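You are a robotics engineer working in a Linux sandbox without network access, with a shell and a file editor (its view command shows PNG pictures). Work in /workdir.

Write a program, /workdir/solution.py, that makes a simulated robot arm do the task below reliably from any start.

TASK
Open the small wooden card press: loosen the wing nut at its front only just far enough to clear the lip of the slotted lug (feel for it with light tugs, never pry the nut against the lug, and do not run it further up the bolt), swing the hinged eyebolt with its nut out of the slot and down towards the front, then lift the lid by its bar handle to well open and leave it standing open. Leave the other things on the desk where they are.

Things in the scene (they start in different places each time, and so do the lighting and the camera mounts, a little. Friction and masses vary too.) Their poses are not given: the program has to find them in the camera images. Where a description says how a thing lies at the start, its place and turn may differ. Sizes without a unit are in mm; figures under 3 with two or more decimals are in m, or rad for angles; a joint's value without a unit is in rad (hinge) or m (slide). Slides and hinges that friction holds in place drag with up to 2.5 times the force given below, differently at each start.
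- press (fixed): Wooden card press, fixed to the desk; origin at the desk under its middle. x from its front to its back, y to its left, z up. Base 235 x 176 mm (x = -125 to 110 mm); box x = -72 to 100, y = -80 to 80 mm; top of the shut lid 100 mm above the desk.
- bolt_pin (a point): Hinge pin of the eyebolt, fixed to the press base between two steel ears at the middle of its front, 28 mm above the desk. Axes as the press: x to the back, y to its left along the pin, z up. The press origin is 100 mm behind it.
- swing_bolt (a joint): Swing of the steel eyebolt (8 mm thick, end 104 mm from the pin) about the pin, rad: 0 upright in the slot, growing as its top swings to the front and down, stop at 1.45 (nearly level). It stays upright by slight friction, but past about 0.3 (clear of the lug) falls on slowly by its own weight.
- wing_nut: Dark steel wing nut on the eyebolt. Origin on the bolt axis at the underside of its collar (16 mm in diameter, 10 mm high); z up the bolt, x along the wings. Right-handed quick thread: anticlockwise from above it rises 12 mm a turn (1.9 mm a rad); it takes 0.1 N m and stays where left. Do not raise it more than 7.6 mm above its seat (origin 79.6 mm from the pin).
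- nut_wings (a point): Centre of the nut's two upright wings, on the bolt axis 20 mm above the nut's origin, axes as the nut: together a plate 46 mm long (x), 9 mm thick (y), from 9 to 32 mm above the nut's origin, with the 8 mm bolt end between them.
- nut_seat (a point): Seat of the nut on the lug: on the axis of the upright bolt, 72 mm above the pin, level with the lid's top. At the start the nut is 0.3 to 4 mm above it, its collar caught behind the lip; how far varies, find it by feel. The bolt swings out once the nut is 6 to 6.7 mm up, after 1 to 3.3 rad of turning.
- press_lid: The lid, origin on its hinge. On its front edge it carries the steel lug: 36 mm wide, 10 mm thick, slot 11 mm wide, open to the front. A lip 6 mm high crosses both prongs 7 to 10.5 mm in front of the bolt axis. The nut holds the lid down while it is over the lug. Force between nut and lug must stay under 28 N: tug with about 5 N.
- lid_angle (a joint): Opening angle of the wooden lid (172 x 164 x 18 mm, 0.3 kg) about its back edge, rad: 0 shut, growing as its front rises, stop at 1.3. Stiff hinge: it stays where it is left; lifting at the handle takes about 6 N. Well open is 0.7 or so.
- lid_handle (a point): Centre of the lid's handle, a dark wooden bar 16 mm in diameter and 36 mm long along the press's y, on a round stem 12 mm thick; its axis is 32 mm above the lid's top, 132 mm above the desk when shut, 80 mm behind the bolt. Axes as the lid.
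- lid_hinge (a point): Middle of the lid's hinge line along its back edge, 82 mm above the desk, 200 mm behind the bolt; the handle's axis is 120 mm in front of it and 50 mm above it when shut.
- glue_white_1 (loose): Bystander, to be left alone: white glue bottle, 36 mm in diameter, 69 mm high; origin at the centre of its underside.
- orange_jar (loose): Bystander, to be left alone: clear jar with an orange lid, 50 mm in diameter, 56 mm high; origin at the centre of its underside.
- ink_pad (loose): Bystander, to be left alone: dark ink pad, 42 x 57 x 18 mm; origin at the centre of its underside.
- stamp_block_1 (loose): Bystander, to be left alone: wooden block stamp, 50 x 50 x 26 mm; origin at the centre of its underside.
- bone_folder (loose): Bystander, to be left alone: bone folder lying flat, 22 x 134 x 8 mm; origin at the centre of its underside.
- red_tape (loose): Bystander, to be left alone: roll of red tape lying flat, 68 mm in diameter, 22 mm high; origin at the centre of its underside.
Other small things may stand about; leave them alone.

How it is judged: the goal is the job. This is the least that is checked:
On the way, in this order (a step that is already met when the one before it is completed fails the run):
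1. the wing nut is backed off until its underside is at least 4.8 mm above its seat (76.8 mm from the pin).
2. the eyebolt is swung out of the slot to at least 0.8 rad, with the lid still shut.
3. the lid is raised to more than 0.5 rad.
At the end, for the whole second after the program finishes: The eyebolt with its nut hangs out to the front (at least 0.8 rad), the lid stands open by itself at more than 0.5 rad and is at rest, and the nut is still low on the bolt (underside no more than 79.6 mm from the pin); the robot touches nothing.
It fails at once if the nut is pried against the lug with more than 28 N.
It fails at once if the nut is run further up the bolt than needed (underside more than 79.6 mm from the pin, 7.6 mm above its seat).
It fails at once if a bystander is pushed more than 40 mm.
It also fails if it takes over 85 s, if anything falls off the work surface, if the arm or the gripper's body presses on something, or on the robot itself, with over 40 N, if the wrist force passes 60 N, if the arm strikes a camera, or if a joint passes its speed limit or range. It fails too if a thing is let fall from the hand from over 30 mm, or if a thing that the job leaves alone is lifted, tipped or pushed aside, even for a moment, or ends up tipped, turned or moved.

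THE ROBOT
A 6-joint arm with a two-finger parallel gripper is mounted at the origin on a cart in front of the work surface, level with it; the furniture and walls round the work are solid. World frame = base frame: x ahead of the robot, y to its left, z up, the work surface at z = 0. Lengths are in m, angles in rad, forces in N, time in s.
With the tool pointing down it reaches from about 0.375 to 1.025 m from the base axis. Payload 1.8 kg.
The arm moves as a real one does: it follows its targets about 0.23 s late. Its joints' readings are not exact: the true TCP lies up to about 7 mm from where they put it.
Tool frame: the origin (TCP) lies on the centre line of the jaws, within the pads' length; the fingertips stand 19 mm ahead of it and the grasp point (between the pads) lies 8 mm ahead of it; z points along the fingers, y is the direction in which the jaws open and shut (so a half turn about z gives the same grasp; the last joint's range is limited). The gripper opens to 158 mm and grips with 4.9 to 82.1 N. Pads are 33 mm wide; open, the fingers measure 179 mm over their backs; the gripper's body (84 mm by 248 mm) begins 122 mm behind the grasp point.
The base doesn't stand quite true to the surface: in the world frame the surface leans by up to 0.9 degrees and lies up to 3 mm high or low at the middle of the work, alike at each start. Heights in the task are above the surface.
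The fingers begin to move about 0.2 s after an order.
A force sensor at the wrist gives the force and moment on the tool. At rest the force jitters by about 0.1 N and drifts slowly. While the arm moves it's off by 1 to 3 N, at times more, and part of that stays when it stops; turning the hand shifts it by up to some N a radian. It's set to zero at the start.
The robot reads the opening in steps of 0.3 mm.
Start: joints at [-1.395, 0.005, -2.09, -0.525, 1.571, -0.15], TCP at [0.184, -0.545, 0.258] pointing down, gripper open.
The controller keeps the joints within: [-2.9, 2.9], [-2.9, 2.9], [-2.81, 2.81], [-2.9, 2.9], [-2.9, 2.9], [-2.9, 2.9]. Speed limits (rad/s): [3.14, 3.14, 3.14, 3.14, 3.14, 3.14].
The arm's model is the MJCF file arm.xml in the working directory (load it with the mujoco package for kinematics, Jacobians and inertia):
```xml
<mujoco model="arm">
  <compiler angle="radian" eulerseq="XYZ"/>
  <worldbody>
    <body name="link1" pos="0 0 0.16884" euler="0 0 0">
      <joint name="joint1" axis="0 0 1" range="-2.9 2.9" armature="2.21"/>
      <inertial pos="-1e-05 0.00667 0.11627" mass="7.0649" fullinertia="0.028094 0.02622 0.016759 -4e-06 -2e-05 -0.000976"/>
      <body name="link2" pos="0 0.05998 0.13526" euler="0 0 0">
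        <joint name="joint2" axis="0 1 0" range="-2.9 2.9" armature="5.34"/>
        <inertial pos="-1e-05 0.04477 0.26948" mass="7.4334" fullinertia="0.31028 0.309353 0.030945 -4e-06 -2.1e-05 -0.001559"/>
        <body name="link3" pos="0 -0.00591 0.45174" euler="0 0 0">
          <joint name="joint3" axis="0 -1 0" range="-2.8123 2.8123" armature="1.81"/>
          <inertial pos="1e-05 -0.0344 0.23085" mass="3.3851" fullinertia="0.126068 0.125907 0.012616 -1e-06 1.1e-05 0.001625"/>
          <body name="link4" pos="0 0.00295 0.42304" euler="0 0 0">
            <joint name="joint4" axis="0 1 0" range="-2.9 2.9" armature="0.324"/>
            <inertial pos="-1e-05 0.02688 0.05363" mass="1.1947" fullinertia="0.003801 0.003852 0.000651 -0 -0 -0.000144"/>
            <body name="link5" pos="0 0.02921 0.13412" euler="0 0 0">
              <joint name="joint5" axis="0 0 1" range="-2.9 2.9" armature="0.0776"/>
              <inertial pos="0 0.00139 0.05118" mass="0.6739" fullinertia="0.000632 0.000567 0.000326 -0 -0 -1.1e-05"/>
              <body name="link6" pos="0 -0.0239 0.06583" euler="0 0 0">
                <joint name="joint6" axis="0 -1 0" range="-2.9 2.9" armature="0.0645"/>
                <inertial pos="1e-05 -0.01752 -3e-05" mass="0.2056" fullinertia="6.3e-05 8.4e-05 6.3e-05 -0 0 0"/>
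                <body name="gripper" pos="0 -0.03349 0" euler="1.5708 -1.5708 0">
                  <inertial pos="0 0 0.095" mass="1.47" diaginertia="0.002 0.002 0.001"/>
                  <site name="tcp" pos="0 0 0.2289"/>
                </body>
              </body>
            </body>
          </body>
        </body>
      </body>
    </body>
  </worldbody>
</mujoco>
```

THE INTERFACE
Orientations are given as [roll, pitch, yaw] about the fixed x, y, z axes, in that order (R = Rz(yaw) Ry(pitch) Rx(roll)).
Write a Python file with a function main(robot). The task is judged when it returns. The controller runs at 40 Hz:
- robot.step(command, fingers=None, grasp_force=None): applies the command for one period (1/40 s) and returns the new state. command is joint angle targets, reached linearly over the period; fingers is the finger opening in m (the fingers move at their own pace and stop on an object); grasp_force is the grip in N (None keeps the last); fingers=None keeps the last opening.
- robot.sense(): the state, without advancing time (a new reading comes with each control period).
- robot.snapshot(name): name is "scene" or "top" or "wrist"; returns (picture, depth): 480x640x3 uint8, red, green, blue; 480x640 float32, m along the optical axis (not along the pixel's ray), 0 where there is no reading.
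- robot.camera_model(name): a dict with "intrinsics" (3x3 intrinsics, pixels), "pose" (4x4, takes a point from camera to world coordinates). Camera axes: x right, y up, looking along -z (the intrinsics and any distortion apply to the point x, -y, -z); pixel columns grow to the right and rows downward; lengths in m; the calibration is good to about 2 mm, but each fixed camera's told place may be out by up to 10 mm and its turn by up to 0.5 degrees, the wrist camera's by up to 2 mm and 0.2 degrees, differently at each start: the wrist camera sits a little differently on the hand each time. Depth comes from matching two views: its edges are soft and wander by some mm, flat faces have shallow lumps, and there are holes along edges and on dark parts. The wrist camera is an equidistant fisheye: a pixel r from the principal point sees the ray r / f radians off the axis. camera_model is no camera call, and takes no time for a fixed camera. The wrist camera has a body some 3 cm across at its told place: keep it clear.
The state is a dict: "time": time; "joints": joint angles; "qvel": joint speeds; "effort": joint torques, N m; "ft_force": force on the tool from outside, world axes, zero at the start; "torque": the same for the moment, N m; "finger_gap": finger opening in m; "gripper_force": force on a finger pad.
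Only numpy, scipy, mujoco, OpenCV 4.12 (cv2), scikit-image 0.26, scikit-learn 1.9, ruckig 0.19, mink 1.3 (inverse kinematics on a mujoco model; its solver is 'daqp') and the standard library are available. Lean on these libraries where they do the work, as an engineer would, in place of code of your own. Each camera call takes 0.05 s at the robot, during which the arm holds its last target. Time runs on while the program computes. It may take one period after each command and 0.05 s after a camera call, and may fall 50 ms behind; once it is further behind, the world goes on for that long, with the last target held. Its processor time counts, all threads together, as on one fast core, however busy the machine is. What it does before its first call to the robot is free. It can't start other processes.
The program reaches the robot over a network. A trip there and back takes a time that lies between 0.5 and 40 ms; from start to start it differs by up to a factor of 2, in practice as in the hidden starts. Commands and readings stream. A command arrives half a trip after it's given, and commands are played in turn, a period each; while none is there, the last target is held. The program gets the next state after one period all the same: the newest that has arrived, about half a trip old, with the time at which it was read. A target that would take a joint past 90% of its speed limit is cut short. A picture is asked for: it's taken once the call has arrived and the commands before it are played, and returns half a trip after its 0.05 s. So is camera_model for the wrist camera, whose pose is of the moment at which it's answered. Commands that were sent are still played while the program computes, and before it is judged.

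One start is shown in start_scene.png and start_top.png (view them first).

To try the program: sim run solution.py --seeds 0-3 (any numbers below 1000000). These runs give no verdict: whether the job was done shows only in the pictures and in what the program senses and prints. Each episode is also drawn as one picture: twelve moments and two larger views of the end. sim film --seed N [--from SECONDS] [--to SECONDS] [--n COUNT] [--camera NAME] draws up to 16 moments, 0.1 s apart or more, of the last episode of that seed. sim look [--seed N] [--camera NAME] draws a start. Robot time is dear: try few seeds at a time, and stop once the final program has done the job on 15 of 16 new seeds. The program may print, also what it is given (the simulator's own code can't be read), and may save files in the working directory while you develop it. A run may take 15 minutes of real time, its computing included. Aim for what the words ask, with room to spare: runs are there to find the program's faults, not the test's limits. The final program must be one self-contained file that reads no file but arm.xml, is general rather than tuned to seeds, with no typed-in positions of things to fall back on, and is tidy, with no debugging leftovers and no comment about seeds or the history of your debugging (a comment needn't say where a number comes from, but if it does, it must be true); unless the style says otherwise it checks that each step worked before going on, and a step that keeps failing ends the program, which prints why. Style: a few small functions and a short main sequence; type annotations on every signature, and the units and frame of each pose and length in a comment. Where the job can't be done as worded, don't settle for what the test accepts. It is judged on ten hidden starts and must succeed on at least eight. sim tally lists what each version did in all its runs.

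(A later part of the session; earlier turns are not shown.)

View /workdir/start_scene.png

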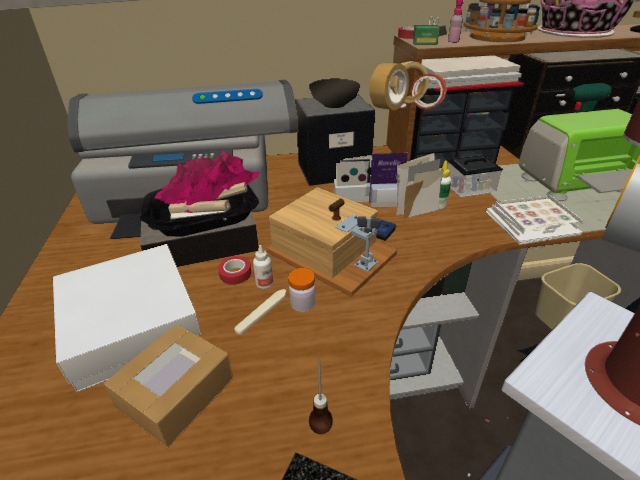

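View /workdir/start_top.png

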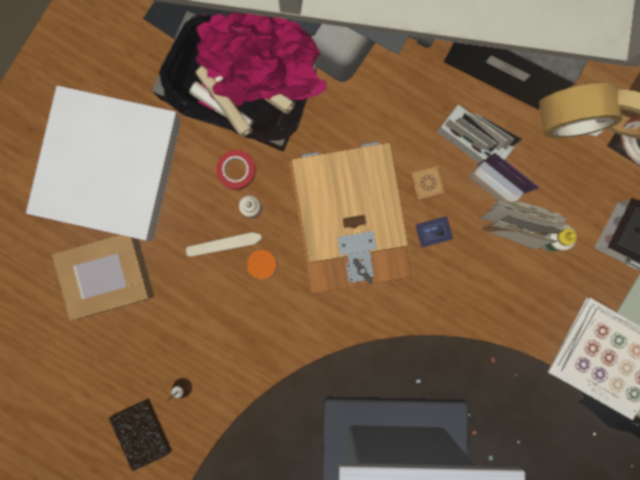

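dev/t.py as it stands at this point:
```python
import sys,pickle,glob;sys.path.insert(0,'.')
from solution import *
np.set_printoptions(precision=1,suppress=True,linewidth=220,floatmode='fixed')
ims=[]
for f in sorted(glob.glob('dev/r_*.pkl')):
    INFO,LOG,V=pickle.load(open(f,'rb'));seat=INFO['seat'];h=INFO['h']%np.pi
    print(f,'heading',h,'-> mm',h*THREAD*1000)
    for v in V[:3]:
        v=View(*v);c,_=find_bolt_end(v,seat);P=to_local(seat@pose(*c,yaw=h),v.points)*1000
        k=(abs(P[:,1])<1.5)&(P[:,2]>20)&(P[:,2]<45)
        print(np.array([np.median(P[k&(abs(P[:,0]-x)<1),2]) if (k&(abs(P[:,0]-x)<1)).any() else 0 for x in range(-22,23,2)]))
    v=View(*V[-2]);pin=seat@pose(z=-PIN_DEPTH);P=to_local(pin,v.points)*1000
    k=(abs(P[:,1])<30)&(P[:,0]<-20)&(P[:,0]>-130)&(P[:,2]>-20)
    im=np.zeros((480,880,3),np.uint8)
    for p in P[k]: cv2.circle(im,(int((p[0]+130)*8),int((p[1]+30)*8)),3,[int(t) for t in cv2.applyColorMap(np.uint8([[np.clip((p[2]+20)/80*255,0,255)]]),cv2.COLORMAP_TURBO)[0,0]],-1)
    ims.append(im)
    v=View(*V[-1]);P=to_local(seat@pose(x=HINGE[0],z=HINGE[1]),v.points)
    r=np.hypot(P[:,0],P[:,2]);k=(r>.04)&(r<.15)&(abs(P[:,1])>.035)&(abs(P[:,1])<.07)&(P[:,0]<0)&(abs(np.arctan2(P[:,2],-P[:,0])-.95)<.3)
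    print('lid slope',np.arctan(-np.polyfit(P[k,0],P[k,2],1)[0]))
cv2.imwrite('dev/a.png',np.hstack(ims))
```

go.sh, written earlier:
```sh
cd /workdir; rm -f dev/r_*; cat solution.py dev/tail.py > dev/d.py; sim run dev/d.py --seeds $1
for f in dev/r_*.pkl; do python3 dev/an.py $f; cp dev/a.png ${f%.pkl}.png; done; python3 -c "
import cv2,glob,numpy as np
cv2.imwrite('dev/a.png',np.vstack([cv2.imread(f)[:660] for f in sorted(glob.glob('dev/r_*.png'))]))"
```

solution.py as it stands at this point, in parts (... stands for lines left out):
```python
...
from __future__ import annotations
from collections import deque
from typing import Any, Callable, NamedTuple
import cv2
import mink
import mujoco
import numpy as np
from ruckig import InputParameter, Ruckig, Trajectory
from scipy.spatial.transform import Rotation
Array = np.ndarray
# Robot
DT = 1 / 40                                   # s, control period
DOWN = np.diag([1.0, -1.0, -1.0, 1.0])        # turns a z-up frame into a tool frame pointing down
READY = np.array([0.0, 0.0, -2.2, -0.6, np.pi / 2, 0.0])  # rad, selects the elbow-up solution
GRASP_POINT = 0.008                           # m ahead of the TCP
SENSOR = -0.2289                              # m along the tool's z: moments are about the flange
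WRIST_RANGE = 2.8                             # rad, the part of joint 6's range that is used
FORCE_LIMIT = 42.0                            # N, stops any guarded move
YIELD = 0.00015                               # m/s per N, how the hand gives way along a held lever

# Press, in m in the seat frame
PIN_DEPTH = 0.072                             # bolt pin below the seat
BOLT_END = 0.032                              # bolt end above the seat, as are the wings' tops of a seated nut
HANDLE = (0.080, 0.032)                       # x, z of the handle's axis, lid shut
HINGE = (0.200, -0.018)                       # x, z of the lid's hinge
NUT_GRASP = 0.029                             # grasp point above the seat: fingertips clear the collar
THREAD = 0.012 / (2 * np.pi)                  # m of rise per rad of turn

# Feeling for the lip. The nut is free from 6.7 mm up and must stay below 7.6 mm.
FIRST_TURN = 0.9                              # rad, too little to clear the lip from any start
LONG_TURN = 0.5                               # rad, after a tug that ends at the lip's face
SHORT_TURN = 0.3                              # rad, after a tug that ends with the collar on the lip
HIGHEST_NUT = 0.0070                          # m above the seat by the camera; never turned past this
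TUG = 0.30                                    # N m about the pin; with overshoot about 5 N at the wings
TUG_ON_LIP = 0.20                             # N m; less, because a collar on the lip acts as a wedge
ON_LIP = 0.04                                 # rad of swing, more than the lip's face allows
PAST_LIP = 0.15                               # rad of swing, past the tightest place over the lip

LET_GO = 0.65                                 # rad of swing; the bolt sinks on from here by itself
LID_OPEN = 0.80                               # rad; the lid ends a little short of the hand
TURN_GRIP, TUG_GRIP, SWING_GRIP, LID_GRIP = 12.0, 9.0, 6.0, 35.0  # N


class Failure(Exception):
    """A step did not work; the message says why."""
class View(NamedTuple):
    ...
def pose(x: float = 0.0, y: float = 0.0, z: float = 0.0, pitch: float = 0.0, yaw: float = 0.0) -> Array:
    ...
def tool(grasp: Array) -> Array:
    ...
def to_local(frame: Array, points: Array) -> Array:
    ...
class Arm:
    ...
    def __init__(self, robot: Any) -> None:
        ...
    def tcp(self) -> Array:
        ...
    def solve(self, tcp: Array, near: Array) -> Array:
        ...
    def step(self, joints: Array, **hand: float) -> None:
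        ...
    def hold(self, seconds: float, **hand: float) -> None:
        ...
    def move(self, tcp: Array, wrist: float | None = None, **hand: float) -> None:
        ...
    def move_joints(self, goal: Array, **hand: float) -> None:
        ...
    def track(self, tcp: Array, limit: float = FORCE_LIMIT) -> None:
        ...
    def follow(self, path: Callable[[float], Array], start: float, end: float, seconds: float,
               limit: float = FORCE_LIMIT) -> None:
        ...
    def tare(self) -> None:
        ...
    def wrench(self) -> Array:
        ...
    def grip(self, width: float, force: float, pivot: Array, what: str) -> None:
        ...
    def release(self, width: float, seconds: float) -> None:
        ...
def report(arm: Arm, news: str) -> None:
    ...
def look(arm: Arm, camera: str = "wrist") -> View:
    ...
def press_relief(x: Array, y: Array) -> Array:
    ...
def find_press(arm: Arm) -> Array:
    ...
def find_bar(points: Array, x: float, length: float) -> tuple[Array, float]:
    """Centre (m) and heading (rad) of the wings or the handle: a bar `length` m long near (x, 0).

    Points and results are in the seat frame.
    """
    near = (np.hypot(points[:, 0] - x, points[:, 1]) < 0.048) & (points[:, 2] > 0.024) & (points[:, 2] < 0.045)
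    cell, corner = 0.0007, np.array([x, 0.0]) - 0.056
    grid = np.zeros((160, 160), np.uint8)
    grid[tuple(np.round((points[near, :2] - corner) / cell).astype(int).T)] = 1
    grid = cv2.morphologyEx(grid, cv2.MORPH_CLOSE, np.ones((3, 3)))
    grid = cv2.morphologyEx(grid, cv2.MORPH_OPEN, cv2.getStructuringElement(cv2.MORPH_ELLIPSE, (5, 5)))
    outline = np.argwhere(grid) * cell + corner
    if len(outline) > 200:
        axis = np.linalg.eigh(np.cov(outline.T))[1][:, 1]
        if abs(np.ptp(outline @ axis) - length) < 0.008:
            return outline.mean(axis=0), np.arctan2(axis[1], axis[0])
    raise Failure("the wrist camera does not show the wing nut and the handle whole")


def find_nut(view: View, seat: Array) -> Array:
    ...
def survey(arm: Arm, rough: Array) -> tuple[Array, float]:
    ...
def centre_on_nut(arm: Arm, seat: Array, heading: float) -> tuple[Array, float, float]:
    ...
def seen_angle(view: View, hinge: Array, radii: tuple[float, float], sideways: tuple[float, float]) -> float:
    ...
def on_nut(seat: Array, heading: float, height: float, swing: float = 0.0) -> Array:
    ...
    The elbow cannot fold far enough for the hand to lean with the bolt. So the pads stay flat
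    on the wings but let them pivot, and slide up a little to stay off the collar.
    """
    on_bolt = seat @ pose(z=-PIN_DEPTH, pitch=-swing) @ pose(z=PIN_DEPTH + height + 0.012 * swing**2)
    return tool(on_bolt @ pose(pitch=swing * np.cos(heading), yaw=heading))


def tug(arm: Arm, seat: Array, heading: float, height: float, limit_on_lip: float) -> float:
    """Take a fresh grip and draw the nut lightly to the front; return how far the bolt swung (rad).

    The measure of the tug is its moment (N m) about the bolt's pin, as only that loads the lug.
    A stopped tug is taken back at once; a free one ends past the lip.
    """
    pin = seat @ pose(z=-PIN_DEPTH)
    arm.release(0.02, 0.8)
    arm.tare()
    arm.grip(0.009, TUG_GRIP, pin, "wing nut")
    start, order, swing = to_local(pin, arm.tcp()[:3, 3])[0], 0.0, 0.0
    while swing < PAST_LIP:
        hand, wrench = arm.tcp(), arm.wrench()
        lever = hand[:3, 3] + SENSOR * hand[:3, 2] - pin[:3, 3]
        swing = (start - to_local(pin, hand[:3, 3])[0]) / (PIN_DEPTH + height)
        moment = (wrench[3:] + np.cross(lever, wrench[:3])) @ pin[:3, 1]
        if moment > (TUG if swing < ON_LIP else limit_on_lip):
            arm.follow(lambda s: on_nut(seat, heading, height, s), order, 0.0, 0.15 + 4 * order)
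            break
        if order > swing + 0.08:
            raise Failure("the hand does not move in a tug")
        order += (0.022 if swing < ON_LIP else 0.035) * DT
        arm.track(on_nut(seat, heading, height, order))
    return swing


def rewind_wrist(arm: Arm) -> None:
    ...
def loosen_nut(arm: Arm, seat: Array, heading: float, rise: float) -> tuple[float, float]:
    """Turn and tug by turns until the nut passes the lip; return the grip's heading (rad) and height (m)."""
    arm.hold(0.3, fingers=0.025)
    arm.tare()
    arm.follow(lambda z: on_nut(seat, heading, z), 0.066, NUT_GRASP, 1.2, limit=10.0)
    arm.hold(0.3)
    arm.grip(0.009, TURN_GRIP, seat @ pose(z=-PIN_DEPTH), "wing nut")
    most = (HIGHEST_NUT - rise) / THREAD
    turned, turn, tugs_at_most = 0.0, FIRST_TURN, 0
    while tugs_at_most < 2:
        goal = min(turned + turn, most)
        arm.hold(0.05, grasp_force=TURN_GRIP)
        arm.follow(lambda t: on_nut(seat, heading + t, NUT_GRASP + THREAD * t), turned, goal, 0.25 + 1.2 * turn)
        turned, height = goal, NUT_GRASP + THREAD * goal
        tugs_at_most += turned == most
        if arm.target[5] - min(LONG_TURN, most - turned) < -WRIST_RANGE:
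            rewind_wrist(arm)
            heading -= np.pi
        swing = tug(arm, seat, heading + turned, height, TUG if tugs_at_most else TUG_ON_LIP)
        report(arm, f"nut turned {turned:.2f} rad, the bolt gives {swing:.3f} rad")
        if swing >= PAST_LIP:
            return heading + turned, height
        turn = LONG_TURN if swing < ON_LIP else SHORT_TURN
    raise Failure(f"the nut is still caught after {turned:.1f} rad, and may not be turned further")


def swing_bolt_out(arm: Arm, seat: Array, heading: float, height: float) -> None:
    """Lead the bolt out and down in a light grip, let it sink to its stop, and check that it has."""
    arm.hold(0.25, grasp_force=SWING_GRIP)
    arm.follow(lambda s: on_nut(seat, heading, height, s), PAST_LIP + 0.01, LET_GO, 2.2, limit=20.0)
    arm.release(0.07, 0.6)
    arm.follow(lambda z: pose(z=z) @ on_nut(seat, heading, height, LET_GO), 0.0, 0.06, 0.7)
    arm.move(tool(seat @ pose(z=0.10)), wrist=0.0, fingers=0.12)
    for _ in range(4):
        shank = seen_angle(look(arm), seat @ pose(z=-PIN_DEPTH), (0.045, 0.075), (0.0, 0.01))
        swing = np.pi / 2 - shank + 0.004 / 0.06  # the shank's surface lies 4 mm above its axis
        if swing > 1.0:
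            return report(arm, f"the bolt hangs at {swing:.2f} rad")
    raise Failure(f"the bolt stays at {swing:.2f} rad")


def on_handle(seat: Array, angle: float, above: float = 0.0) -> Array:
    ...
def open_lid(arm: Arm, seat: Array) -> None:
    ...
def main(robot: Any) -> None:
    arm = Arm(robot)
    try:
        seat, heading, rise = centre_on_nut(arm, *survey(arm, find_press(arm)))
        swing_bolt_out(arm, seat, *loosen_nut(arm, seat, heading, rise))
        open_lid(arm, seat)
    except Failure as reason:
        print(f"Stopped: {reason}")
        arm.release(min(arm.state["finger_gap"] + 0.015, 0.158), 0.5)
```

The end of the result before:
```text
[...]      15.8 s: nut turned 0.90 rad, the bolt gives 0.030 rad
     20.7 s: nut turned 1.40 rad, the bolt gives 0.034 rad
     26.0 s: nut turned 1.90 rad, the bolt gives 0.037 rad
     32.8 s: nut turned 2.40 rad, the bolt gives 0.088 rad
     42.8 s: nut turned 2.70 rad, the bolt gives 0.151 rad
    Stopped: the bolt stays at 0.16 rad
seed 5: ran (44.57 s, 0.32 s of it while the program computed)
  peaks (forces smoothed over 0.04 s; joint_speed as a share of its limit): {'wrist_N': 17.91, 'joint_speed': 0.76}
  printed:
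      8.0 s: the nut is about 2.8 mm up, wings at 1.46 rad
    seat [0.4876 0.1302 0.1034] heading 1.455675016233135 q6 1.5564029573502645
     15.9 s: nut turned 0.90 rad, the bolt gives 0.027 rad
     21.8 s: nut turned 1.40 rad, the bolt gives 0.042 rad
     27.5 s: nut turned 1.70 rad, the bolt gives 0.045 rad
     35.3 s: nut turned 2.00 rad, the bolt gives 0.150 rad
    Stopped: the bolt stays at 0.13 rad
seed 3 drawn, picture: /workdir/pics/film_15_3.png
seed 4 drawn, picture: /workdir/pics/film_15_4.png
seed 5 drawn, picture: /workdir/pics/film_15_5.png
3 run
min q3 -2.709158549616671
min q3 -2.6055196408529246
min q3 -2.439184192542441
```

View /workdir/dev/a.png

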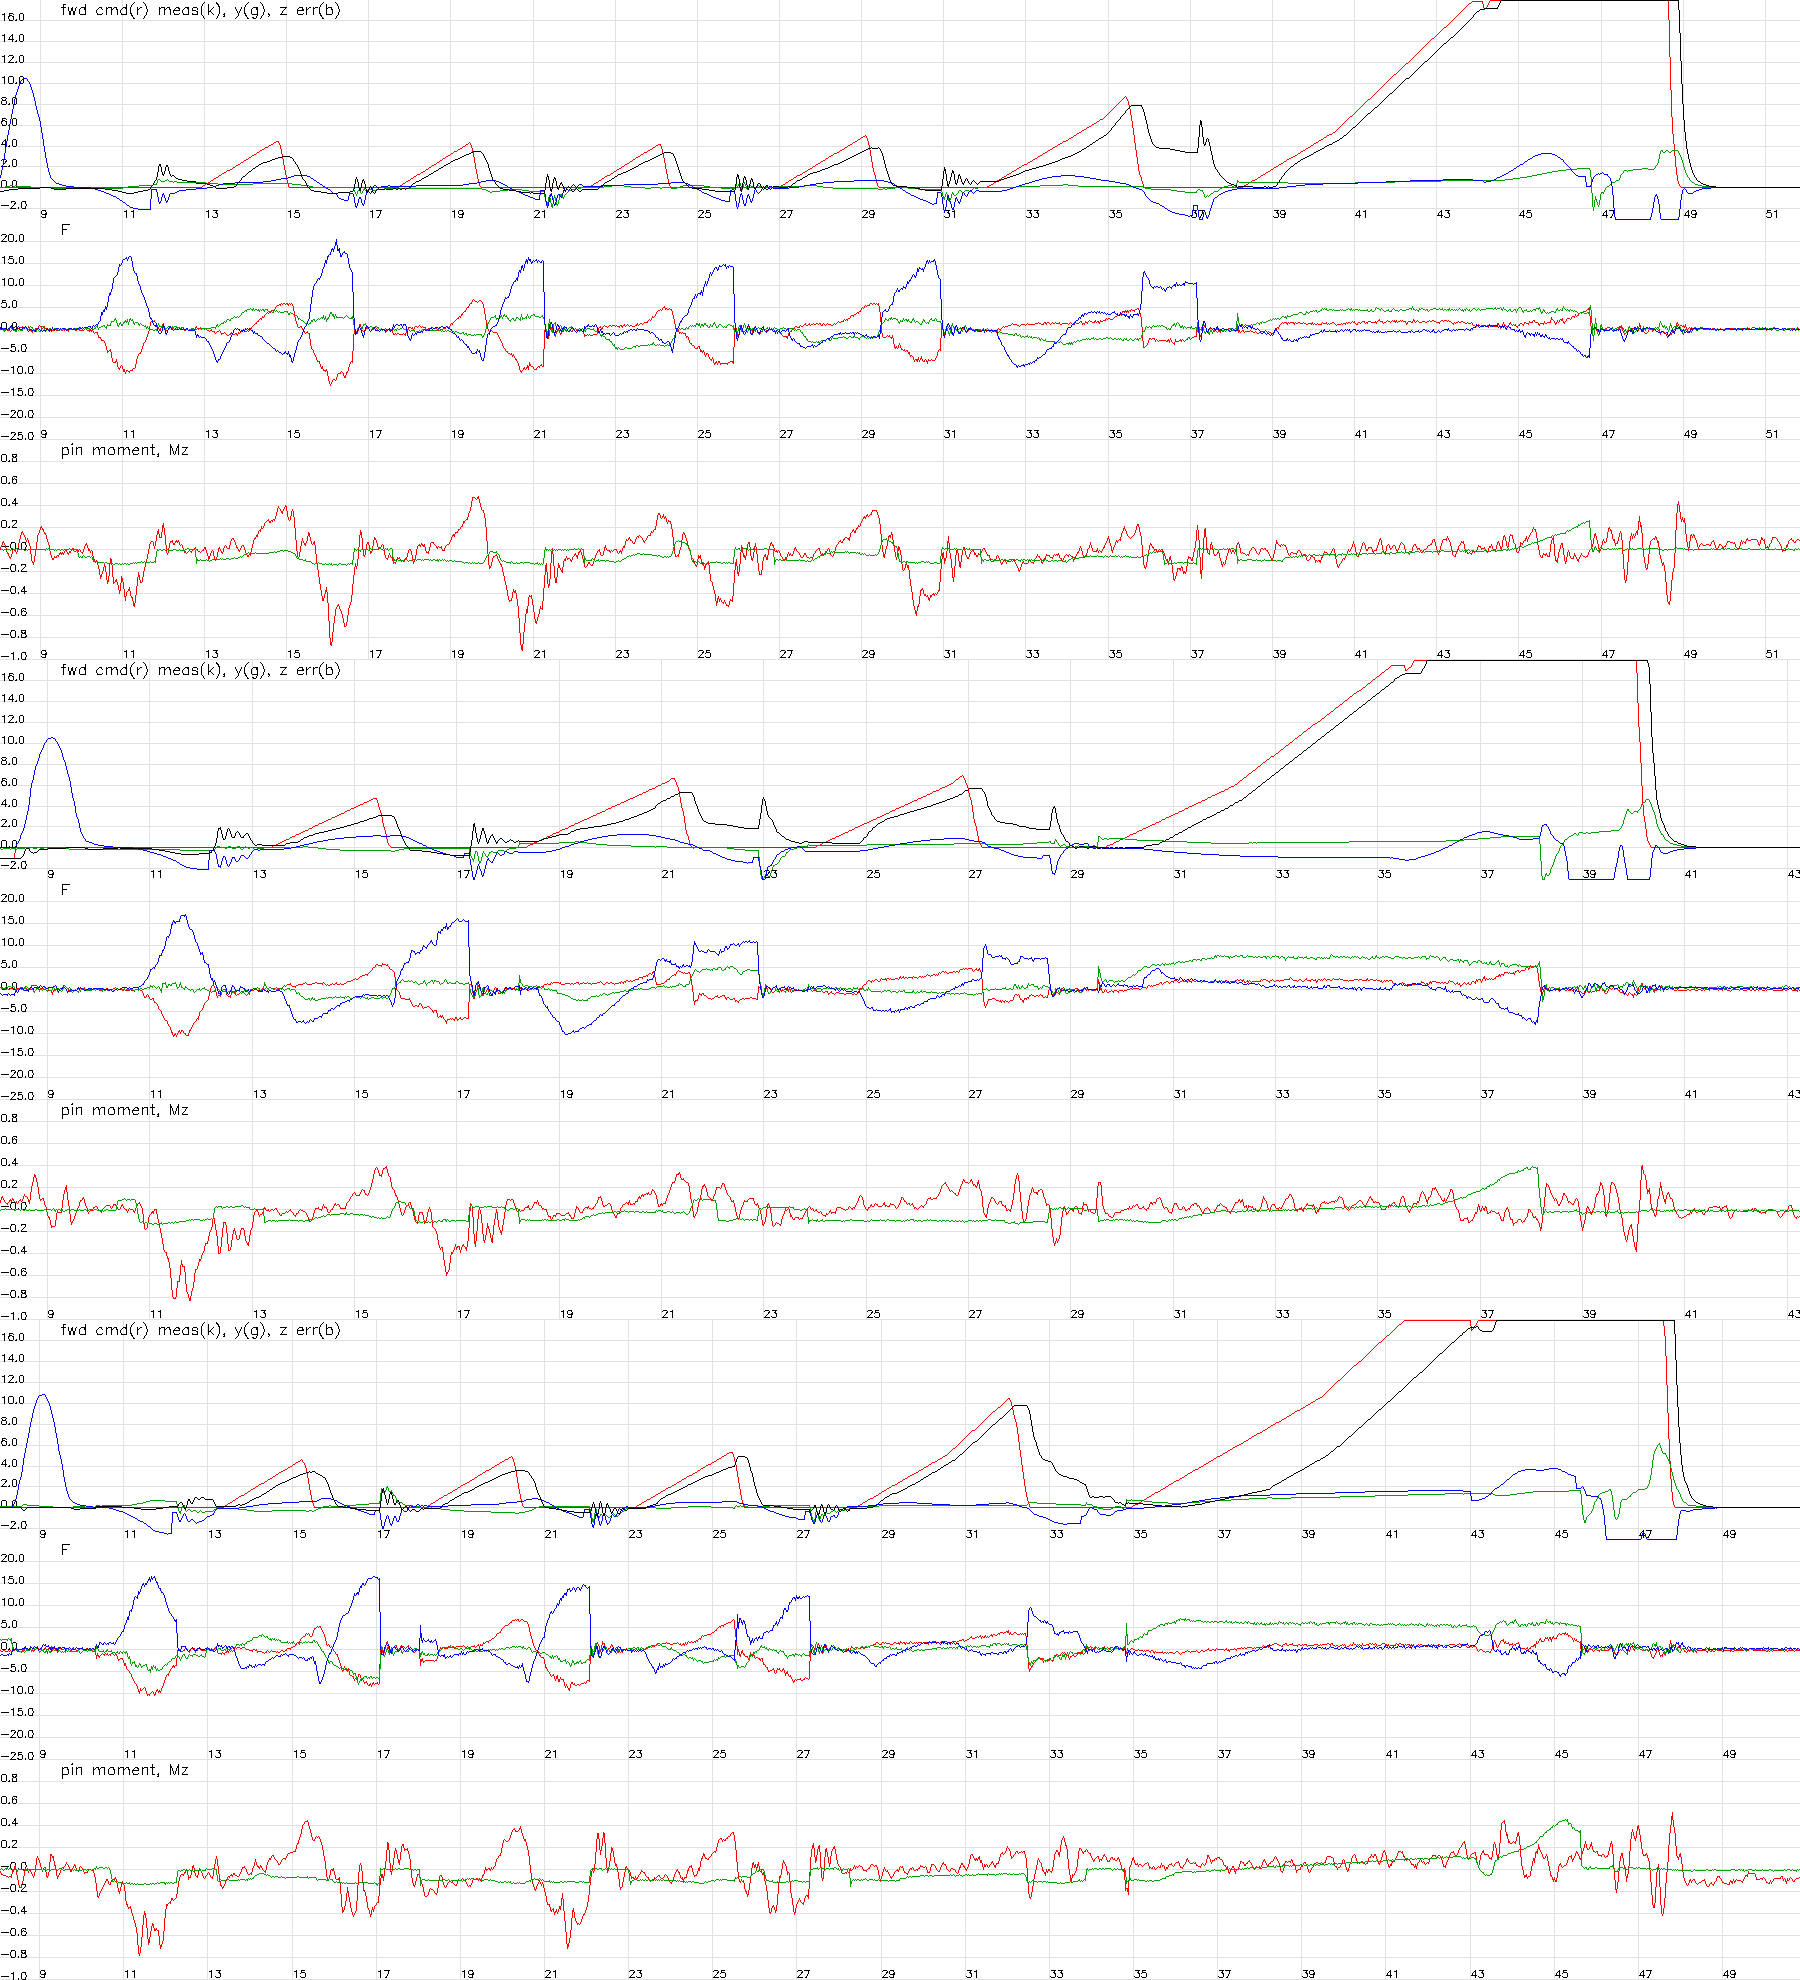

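```bash
cd /workdir; cat > dev/t.py <<'E'
import sys,pickle,glob;sys.path.insert(0,'.')
from solution import *
np.set_printoptions(precision=2,suppress=True,linewidth=220,floatmode='fixed')
for f in sorted(glob.glob('dev/r_*.pkl')):
    INFO,LOG,V=pickle.load(open(f,'rb'));seat=INFO['seat'];h=INFO['h']%np.pi
    print(f,'heading %.2f -> mm %.2f'%(h,h*THREAD*1000))
    for v in V[:3]:
        v=View(*v);n=find_nut(v,seat);a,b,z=abs(to_local(seat@pose(*n[:2],yaw=n[3]),v.points)*1000).T
        hi=abs(z-34)<8;r=hi&(b<2)&(abs(a-11)<4);e=hi&(np.hypot(a,b)<2.5)
        print('  xy',n[:2]*1000,'diff %.2f ridge %.2f mean %.2f bolt %.2f n %d %d'%(n[2]*1000,np.median(z[r])-32,z[r].mean()-32,np.median(z[e])-32,r.sum(),e.sum()))
    pin=seat@pose(z=-PIN_DEPTH)
    for v in V[3:]:
      try:
        v=View(*v);sw=np.pi/2-seen_angle(v,pin,(.035,.06),(0,.01))+.004/.048
        P=to_local(pin@pose(pitch=-sw),v.points)*1000
        k=(abs(P[:,2]-99)<6)&(P[:,0]>9)&(P[:,0]<26)&(abs(P[:,1])<25);top=P[k][P[k,0]>np.percentile(P[k,0],50)]
        print('  swing %.2f wing heading %.2f'%(sw,np.arctan2(np.median(top[:,1]),np.median(top[:,0]))))
      except Exception as e: print(e)
E
python3 dev/t.py
```

View /workdir/pics/film_15_4.png

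```text
dev/r_439_115.pkl heading 0.21 -> mm 0.41
  xy [-0.19 -0.29] diff -0.03 ridge 0.07 mean 0.07 bolt 0.08 n 107 32
  xy [-0.31 -0.13] diff 0.05 ridge -0.00 mean 0.05 bolt -0.05 n 116 38
  xy [0.31 0.13] diff 0.06 ridge 0.10 mean 0.03 bolt 0.04 n 122 39
  swing 1.45 wing heading 0.24
  swing 1.45 wing heading 0.19
  swing 1.46 wing heading 0.19
  swing 1.45 wing heading 0.19
dev/r_487_130.pkl heading 1.46 -> mm 2.78
  xy [ 1.24 -0.27] diff 2.71 ridge 2.73 mean 2.67 bolt 0.02 n 115 32
  xy [0.75 0.60] diff 2.74 ridge 2.83 mean 2.83 bolt 0.09 n 133 37
  xy [-0.75 -0.60] diff 2.84 ridge 2.92 mean 2.78 bolt 0.09 n 129 39
  swing 1.46 wing heading 0.23
  swing 1.45 wing heading 0.23
  swing 1.46 wing heading 0.23
  swing 1.46 wing heading 0.23
dev/r_494_182.pkl heading 0.83 -> mm 1.59
  xy [0.29 0.04] diff 1.56 ridge 1.31 mean 1.34 bolt -0.26 n 109 34
  xy [ 0.23 -0.14] diff 1.23 ridge 1.17 mean 1.21 bolt -0.06 n 126 38
  xy [-0.23  0.14] diff 1.06 ridge 1.24 mean 1.26 bolt 0.18 n 134 40
  swing 1.46 wing heading 0.27
  swing 1.46 wing heading 0.28
  swing 1.46 wing heading 0.28
  swing 1.46 wing heading 0.32
```

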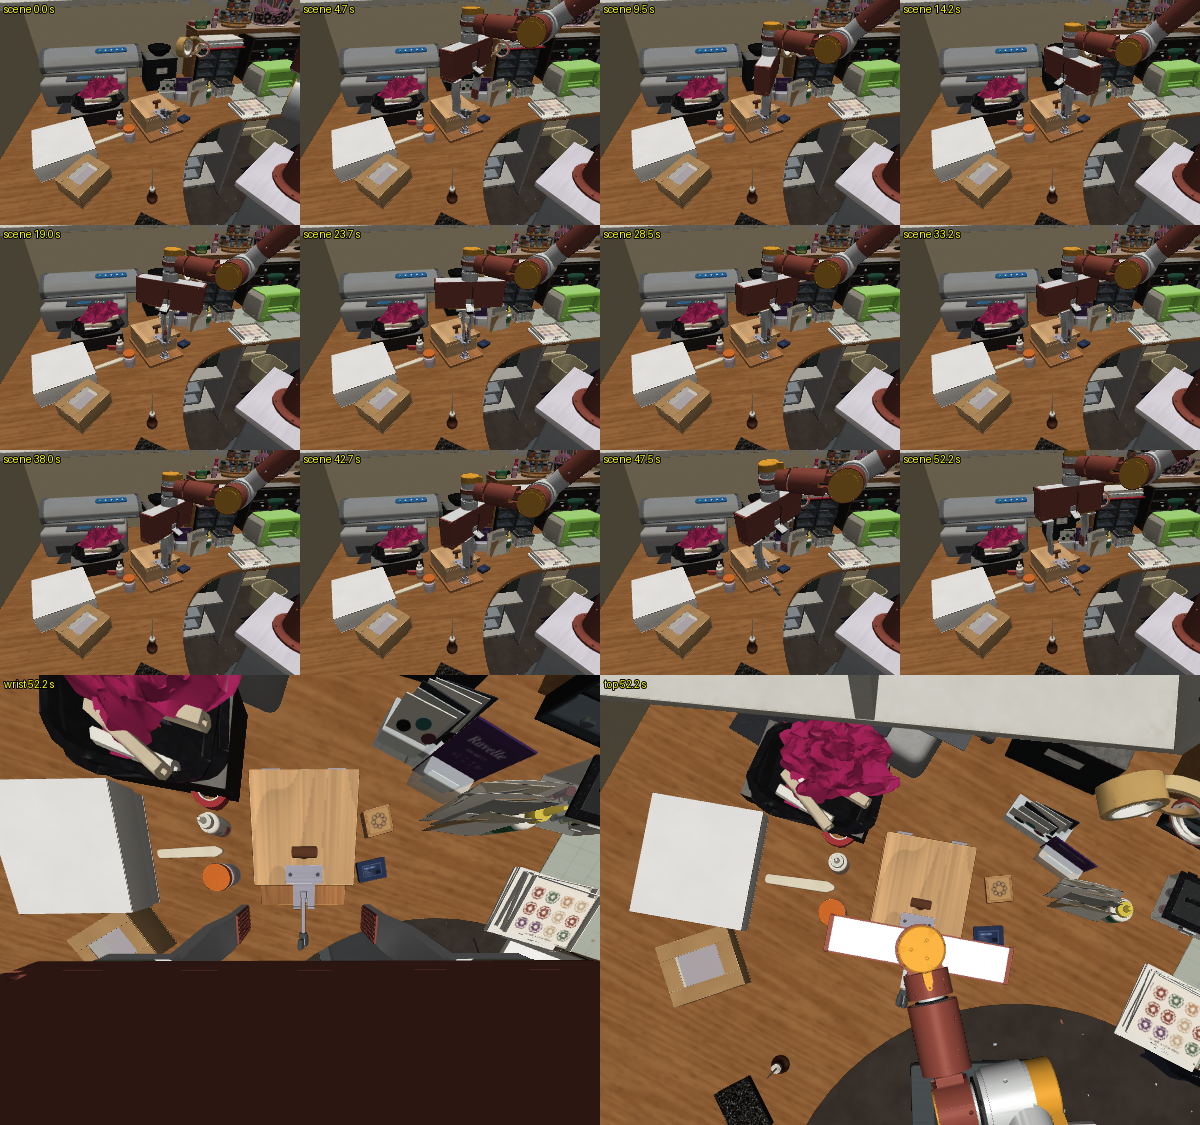

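```bash
cd /workdir; cat > dev/ed.py <<'E'
s=open('solution.py').read()
def rep(a,b):
    global s
    assert s.count(a)==1,a
    s=s.replace(a,b)
def between(a,b,new):
    global s
    i=s.index(a);j=s.index(b,i);s=s[:i]+new+s[j:]
rep('(0.045, 0.075), (0.0, 0.01)','(0.035, 0.06), (0.0, 0.01)')
rep('0.004 / 0.06 ','0.004 / 0.048 ')
rep('HIGHEST_NUT = 0.0070','HIGHEST_NUT = 0.0069')
rep('''FORCE_LIMIT = 42''','''ELBOW_RANGE = 2.75                            # rad, the part of joint 3's range that is used
FORCE_LIMIT = 42''')
rep('''LET_GO = 0.65                                 # rad of swing; the bolt sinks on from here by itself''',
'''LET_GO = (0.45, 0.70)                         # rad of swing, least and most; the bolt sinks on by itself''')
between('    near = (np.hypot(points','    grid = cv2.morphologyEx(grid, cv2.MORPH_CLOSE','''    high, centre = points[(points[:, 2] > 0.024) & (points[:, 2] < 0.045), :2], np.array([x, 0.0])
    for radius in (0.04, 0.04, 0.033):
        near = high[np.linalg.norm(high - centre, axis=1) < radius]
        centre = np.median(near, axis=0) if len(near) else centre
    cell, corner = 0.0007, centre - 0.07
    grid = np.zeros((200, 200), np.uint8)
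    grid[tuple(np.round((near - corner) / cell).astype(int).T)] = 1
''')
rep('height: float, limit_on_lip: float)','height: float, limits: tuple[float, float])')
rep('''    A stopped tug is taken back''','''    `limits` are the moments that stop it before and on the lip.
    A stopped tug is taken back''')
rep('''        if moment > (TUG if swing < ON_LIP else limit_on_lip):
            arm.follow(lambda s: on_nut(seat, heading, height, s), order, 0.0, 0.15 + 4 * order)
''','''        if moment > limits[int(swing > ON_LIP)]:
            back = np.clip(0.03 - swing, -0.03, 0.0)  # rad past upright, to make up for the joints' friction
            arm.follow(lambda s: on_nut(seat, heading, height, s), order, back, 0.15 + 4 * (order - back))
''')
rep('swing + 0.08','swing + 0.12')
rep('''        swing = tug(arm, seat, heading + turned, height, TUG if tugs_at_most else TUG_ON_LIP)
''','''        limits = (TUG, TUG) if tugs_at_most else (TUG_ON_LIP if turn == SHORT_TURN else TUG, TUG_ON_LIP)
        swing = tug(arm, seat, heading + turned, height, limits)
''')
rep('''        turn = LONG_TURN if swing < ON_LIP else SHORT_TURN
''','''        turn = SHORT_TURN if swing > ON_LIP or turn == SHORT_TURN else LONG_TURN
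''')
rep('''    arm.hold(0.25, grasp_force=SWING_GRIP)
''','''    let_go = LET_GO[0]
    while let_go < LET_GO[1] and abs(arm.solve(on_nut(seat, heading, height, let_go), arm.target)[2]) < ELBOW_RANGE:
        let_go += 0.025
    arm.hold(0.25, grasp_force=SWING_GRIP)
''')
rep('0.01, LET_GO, 2.2','0.01, let_go, 2.4')
rep('height, LET_GO), 0.0','height, let_go), 0.0')
rep('''# Seeing
''','''def attempt(step: Callable[..., Any], arm: Arm, *arguments: Any) -> Any:
    """Run a step that touches nothing; give up at its third failure."""
    for _ in range(2):
        try:
            return step(arm, *arguments)
        except Failure as reason:
            report(arm, f"{reason}; trying again")
    return step(arm, *arguments)


# Seeing
''')
rep('''        seat, heading, rise = centre_on_nut(arm, *survey(arm, find_press(arm)))
        swing_bolt_out(arm, seat, *loosen_nut(arm, seat, heading, rise))
''','''        rough = attempt(find_press, arm)
        seat, heading = attempt(survey, arm, rough)
        seat, heading, rise = attempt(centre_on_nut, arm, seat, heading)
        heading, height = loosen_nut(arm, seat, heading, rise)
        swing_bolt_out(arm, seat, heading, height)
''')
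open('solution.py','w').write(s)
E
python3 dev/ed.py; bash dev/go.sh 6-8; python3 dev/t.py
```

View /workdir/dev/a.png

```text
seed 6: ran (62.32 s, 0.47 s of it while the program computed)
  peaks (forces smoothed over 0.04 s; joint_speed as a share of its limit): {'wrist_N': 19.91, 'joint_speed': 0.76}
  printed:
      7.5 s: the nut is about 0.6 mm up, wings at 0.45 rad
    seat [0.4913 0.1084 0.1058] heading 0.44623445220614943 q6 2.4303381176292507
     15.1 s: nut turned 0.90 rad, the bolt gives 0.026 rad
     19.8 s: nut turned 1.40 rad, the bolt gives 0.029 rad
     25.1 s: nut turned 1.90 rad, the bolt gives 0.032 rad
     31.4 s: nut turned 2.40 rad, the bolt gives 0.054 rad
     37.3 s: nut turned 2.70 rad, the bolt gives 0.043 rad
     45.2 s: nut turned 3.00 rad, the bolt gives 0.151 rad
     51.1 s: the bolt hangs at 1.46 rad
     60.8 s: the lid stands open at 0.74 rad
seed 7: ran (53.0 s, 0.53 s of it while the program computed)
  peaks (forces smoothed over 0.04 s; joint_speed as a share of its limit): {'wrist_N': 19.98, 'joint_speed': 0.76}
  printed:
      7.9 s: the nut is about 2.3 mm up, wings at 1.30 rad
    seat [0.4643 0.071  0.1043] heading 1.3006334596905353 q6 1.701241896248268
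     15.5 s: nut turned 0.90 rad, the bolt gives 0.027 rad
     20.7 s: nut turned 1.40 rad, the bolt gives 0.036 rad
     27.5 s: nut turned 1.90 rad, the bolt gives 0.069 rad
     35.9 s: nut turned 2.20 rad, the bolt gives 0.150 rad
     41.7 s: the bolt hangs at 1.46 rad
     51.5 s: the lid stands open at 0.74 rad
seed 8: ran (60.73 s, 0.42 s of it while the program computed)
  peaks (forces smoothed over 0.04 s; joint_speed as a share of its limit): {'wrist_N': 19.91, 'joint_speed': 0.76}
  printed:
      7.5 s: the nut is about 0.8 mm up, wings at 0.41 rad
    seat [0.4758 0.1094 0.1048] heading 0.41140411216856165 q6 2.552391817082397
     15.3 s: nut turned 0.90 rad, the bolt gives 0.030 rad
     19.9 s: nut turned 1.40 rad, the bolt gives 0.030 rad
     24.7 s: nut turned 1.90 rad, the bolt gives 0.032 rad
     30.7 s: nut turned 2.40 rad, the bolt gives 0.057 rad
     36.3 s: nut turned 2.70 rad, the bolt gives 0.060 rad
     43.7 s: nut turned 3.00 rad, the bolt gives 0.151 rad
     49.5 s: the bolt hangs at 1.45 rad
     59.2 s: the lid stands open at 0.74 rad
seed 6 drawn, picture: /workdir/pics/film_18_6.png
seed 7 drawn, picture: /workdir/pics/film_18_7.png
seed 8 drawn, picture: /workdir/pics/film_18_8.png
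3 run
min q3 -2.7065859144030693
min q3 -2.6554941527441036
min q3 -2.6475276980206313
dev/r_464_71.pkl heading 1.30 -> mm 2.48
  xy [-0.73  0.23] diff 2.65 ridge 2.47 mean 2.38 bolt -0.19 n 113 33
  xy [-0.58 -0.65] diff 2.12 ridge 2.42 mean 2.40 bolt 0.30 n 134 39
  xy [0.58 0.65] diff 2.52 ridge 2.46 mean 2.53 bolt -0.07 n 138 40
  swing 1.46 wing heading 0.28
the wrist camera does not show the part that was moved
dev/r_475_109.pkl heading 0.41 -> mm 0.79
  xy [-1.00  0.42] diff 0.70 ridge 0.78 mean 0.88 bolt 0.08 n 111 33
  xy [-1.08  0.09] diff 0.72 ridge 0.76 mean 0.73 bolt 0.04 n 131 40
  xy [ 1.08 -0.09] diff 0.82 ridge 0.87 mean 0.81 bolt 0.04 n 128 38
  swing 1.45 wing heading 0.23
the wrist camera does not show the part that was moved
dev/r_491_108.pkl heading 0.45 -> mm 0.85
  xy [-0.49 -0.89] diff 1.10 ridge 0.93 mean 0.88 bolt -0.19 n 111 30
  xy [-0.34 -0.71] diff 0.46 ridge 0.66 mean 0.63 bolt 0.20 n 135 38
  xy [0.34 0.71] diff 0.70 ridge 0.74 mean 0.87 bolt 0.02 n 136 36
  swing 1.46 wing heading 0.09
the wrist camera does not show the part that was moved
```

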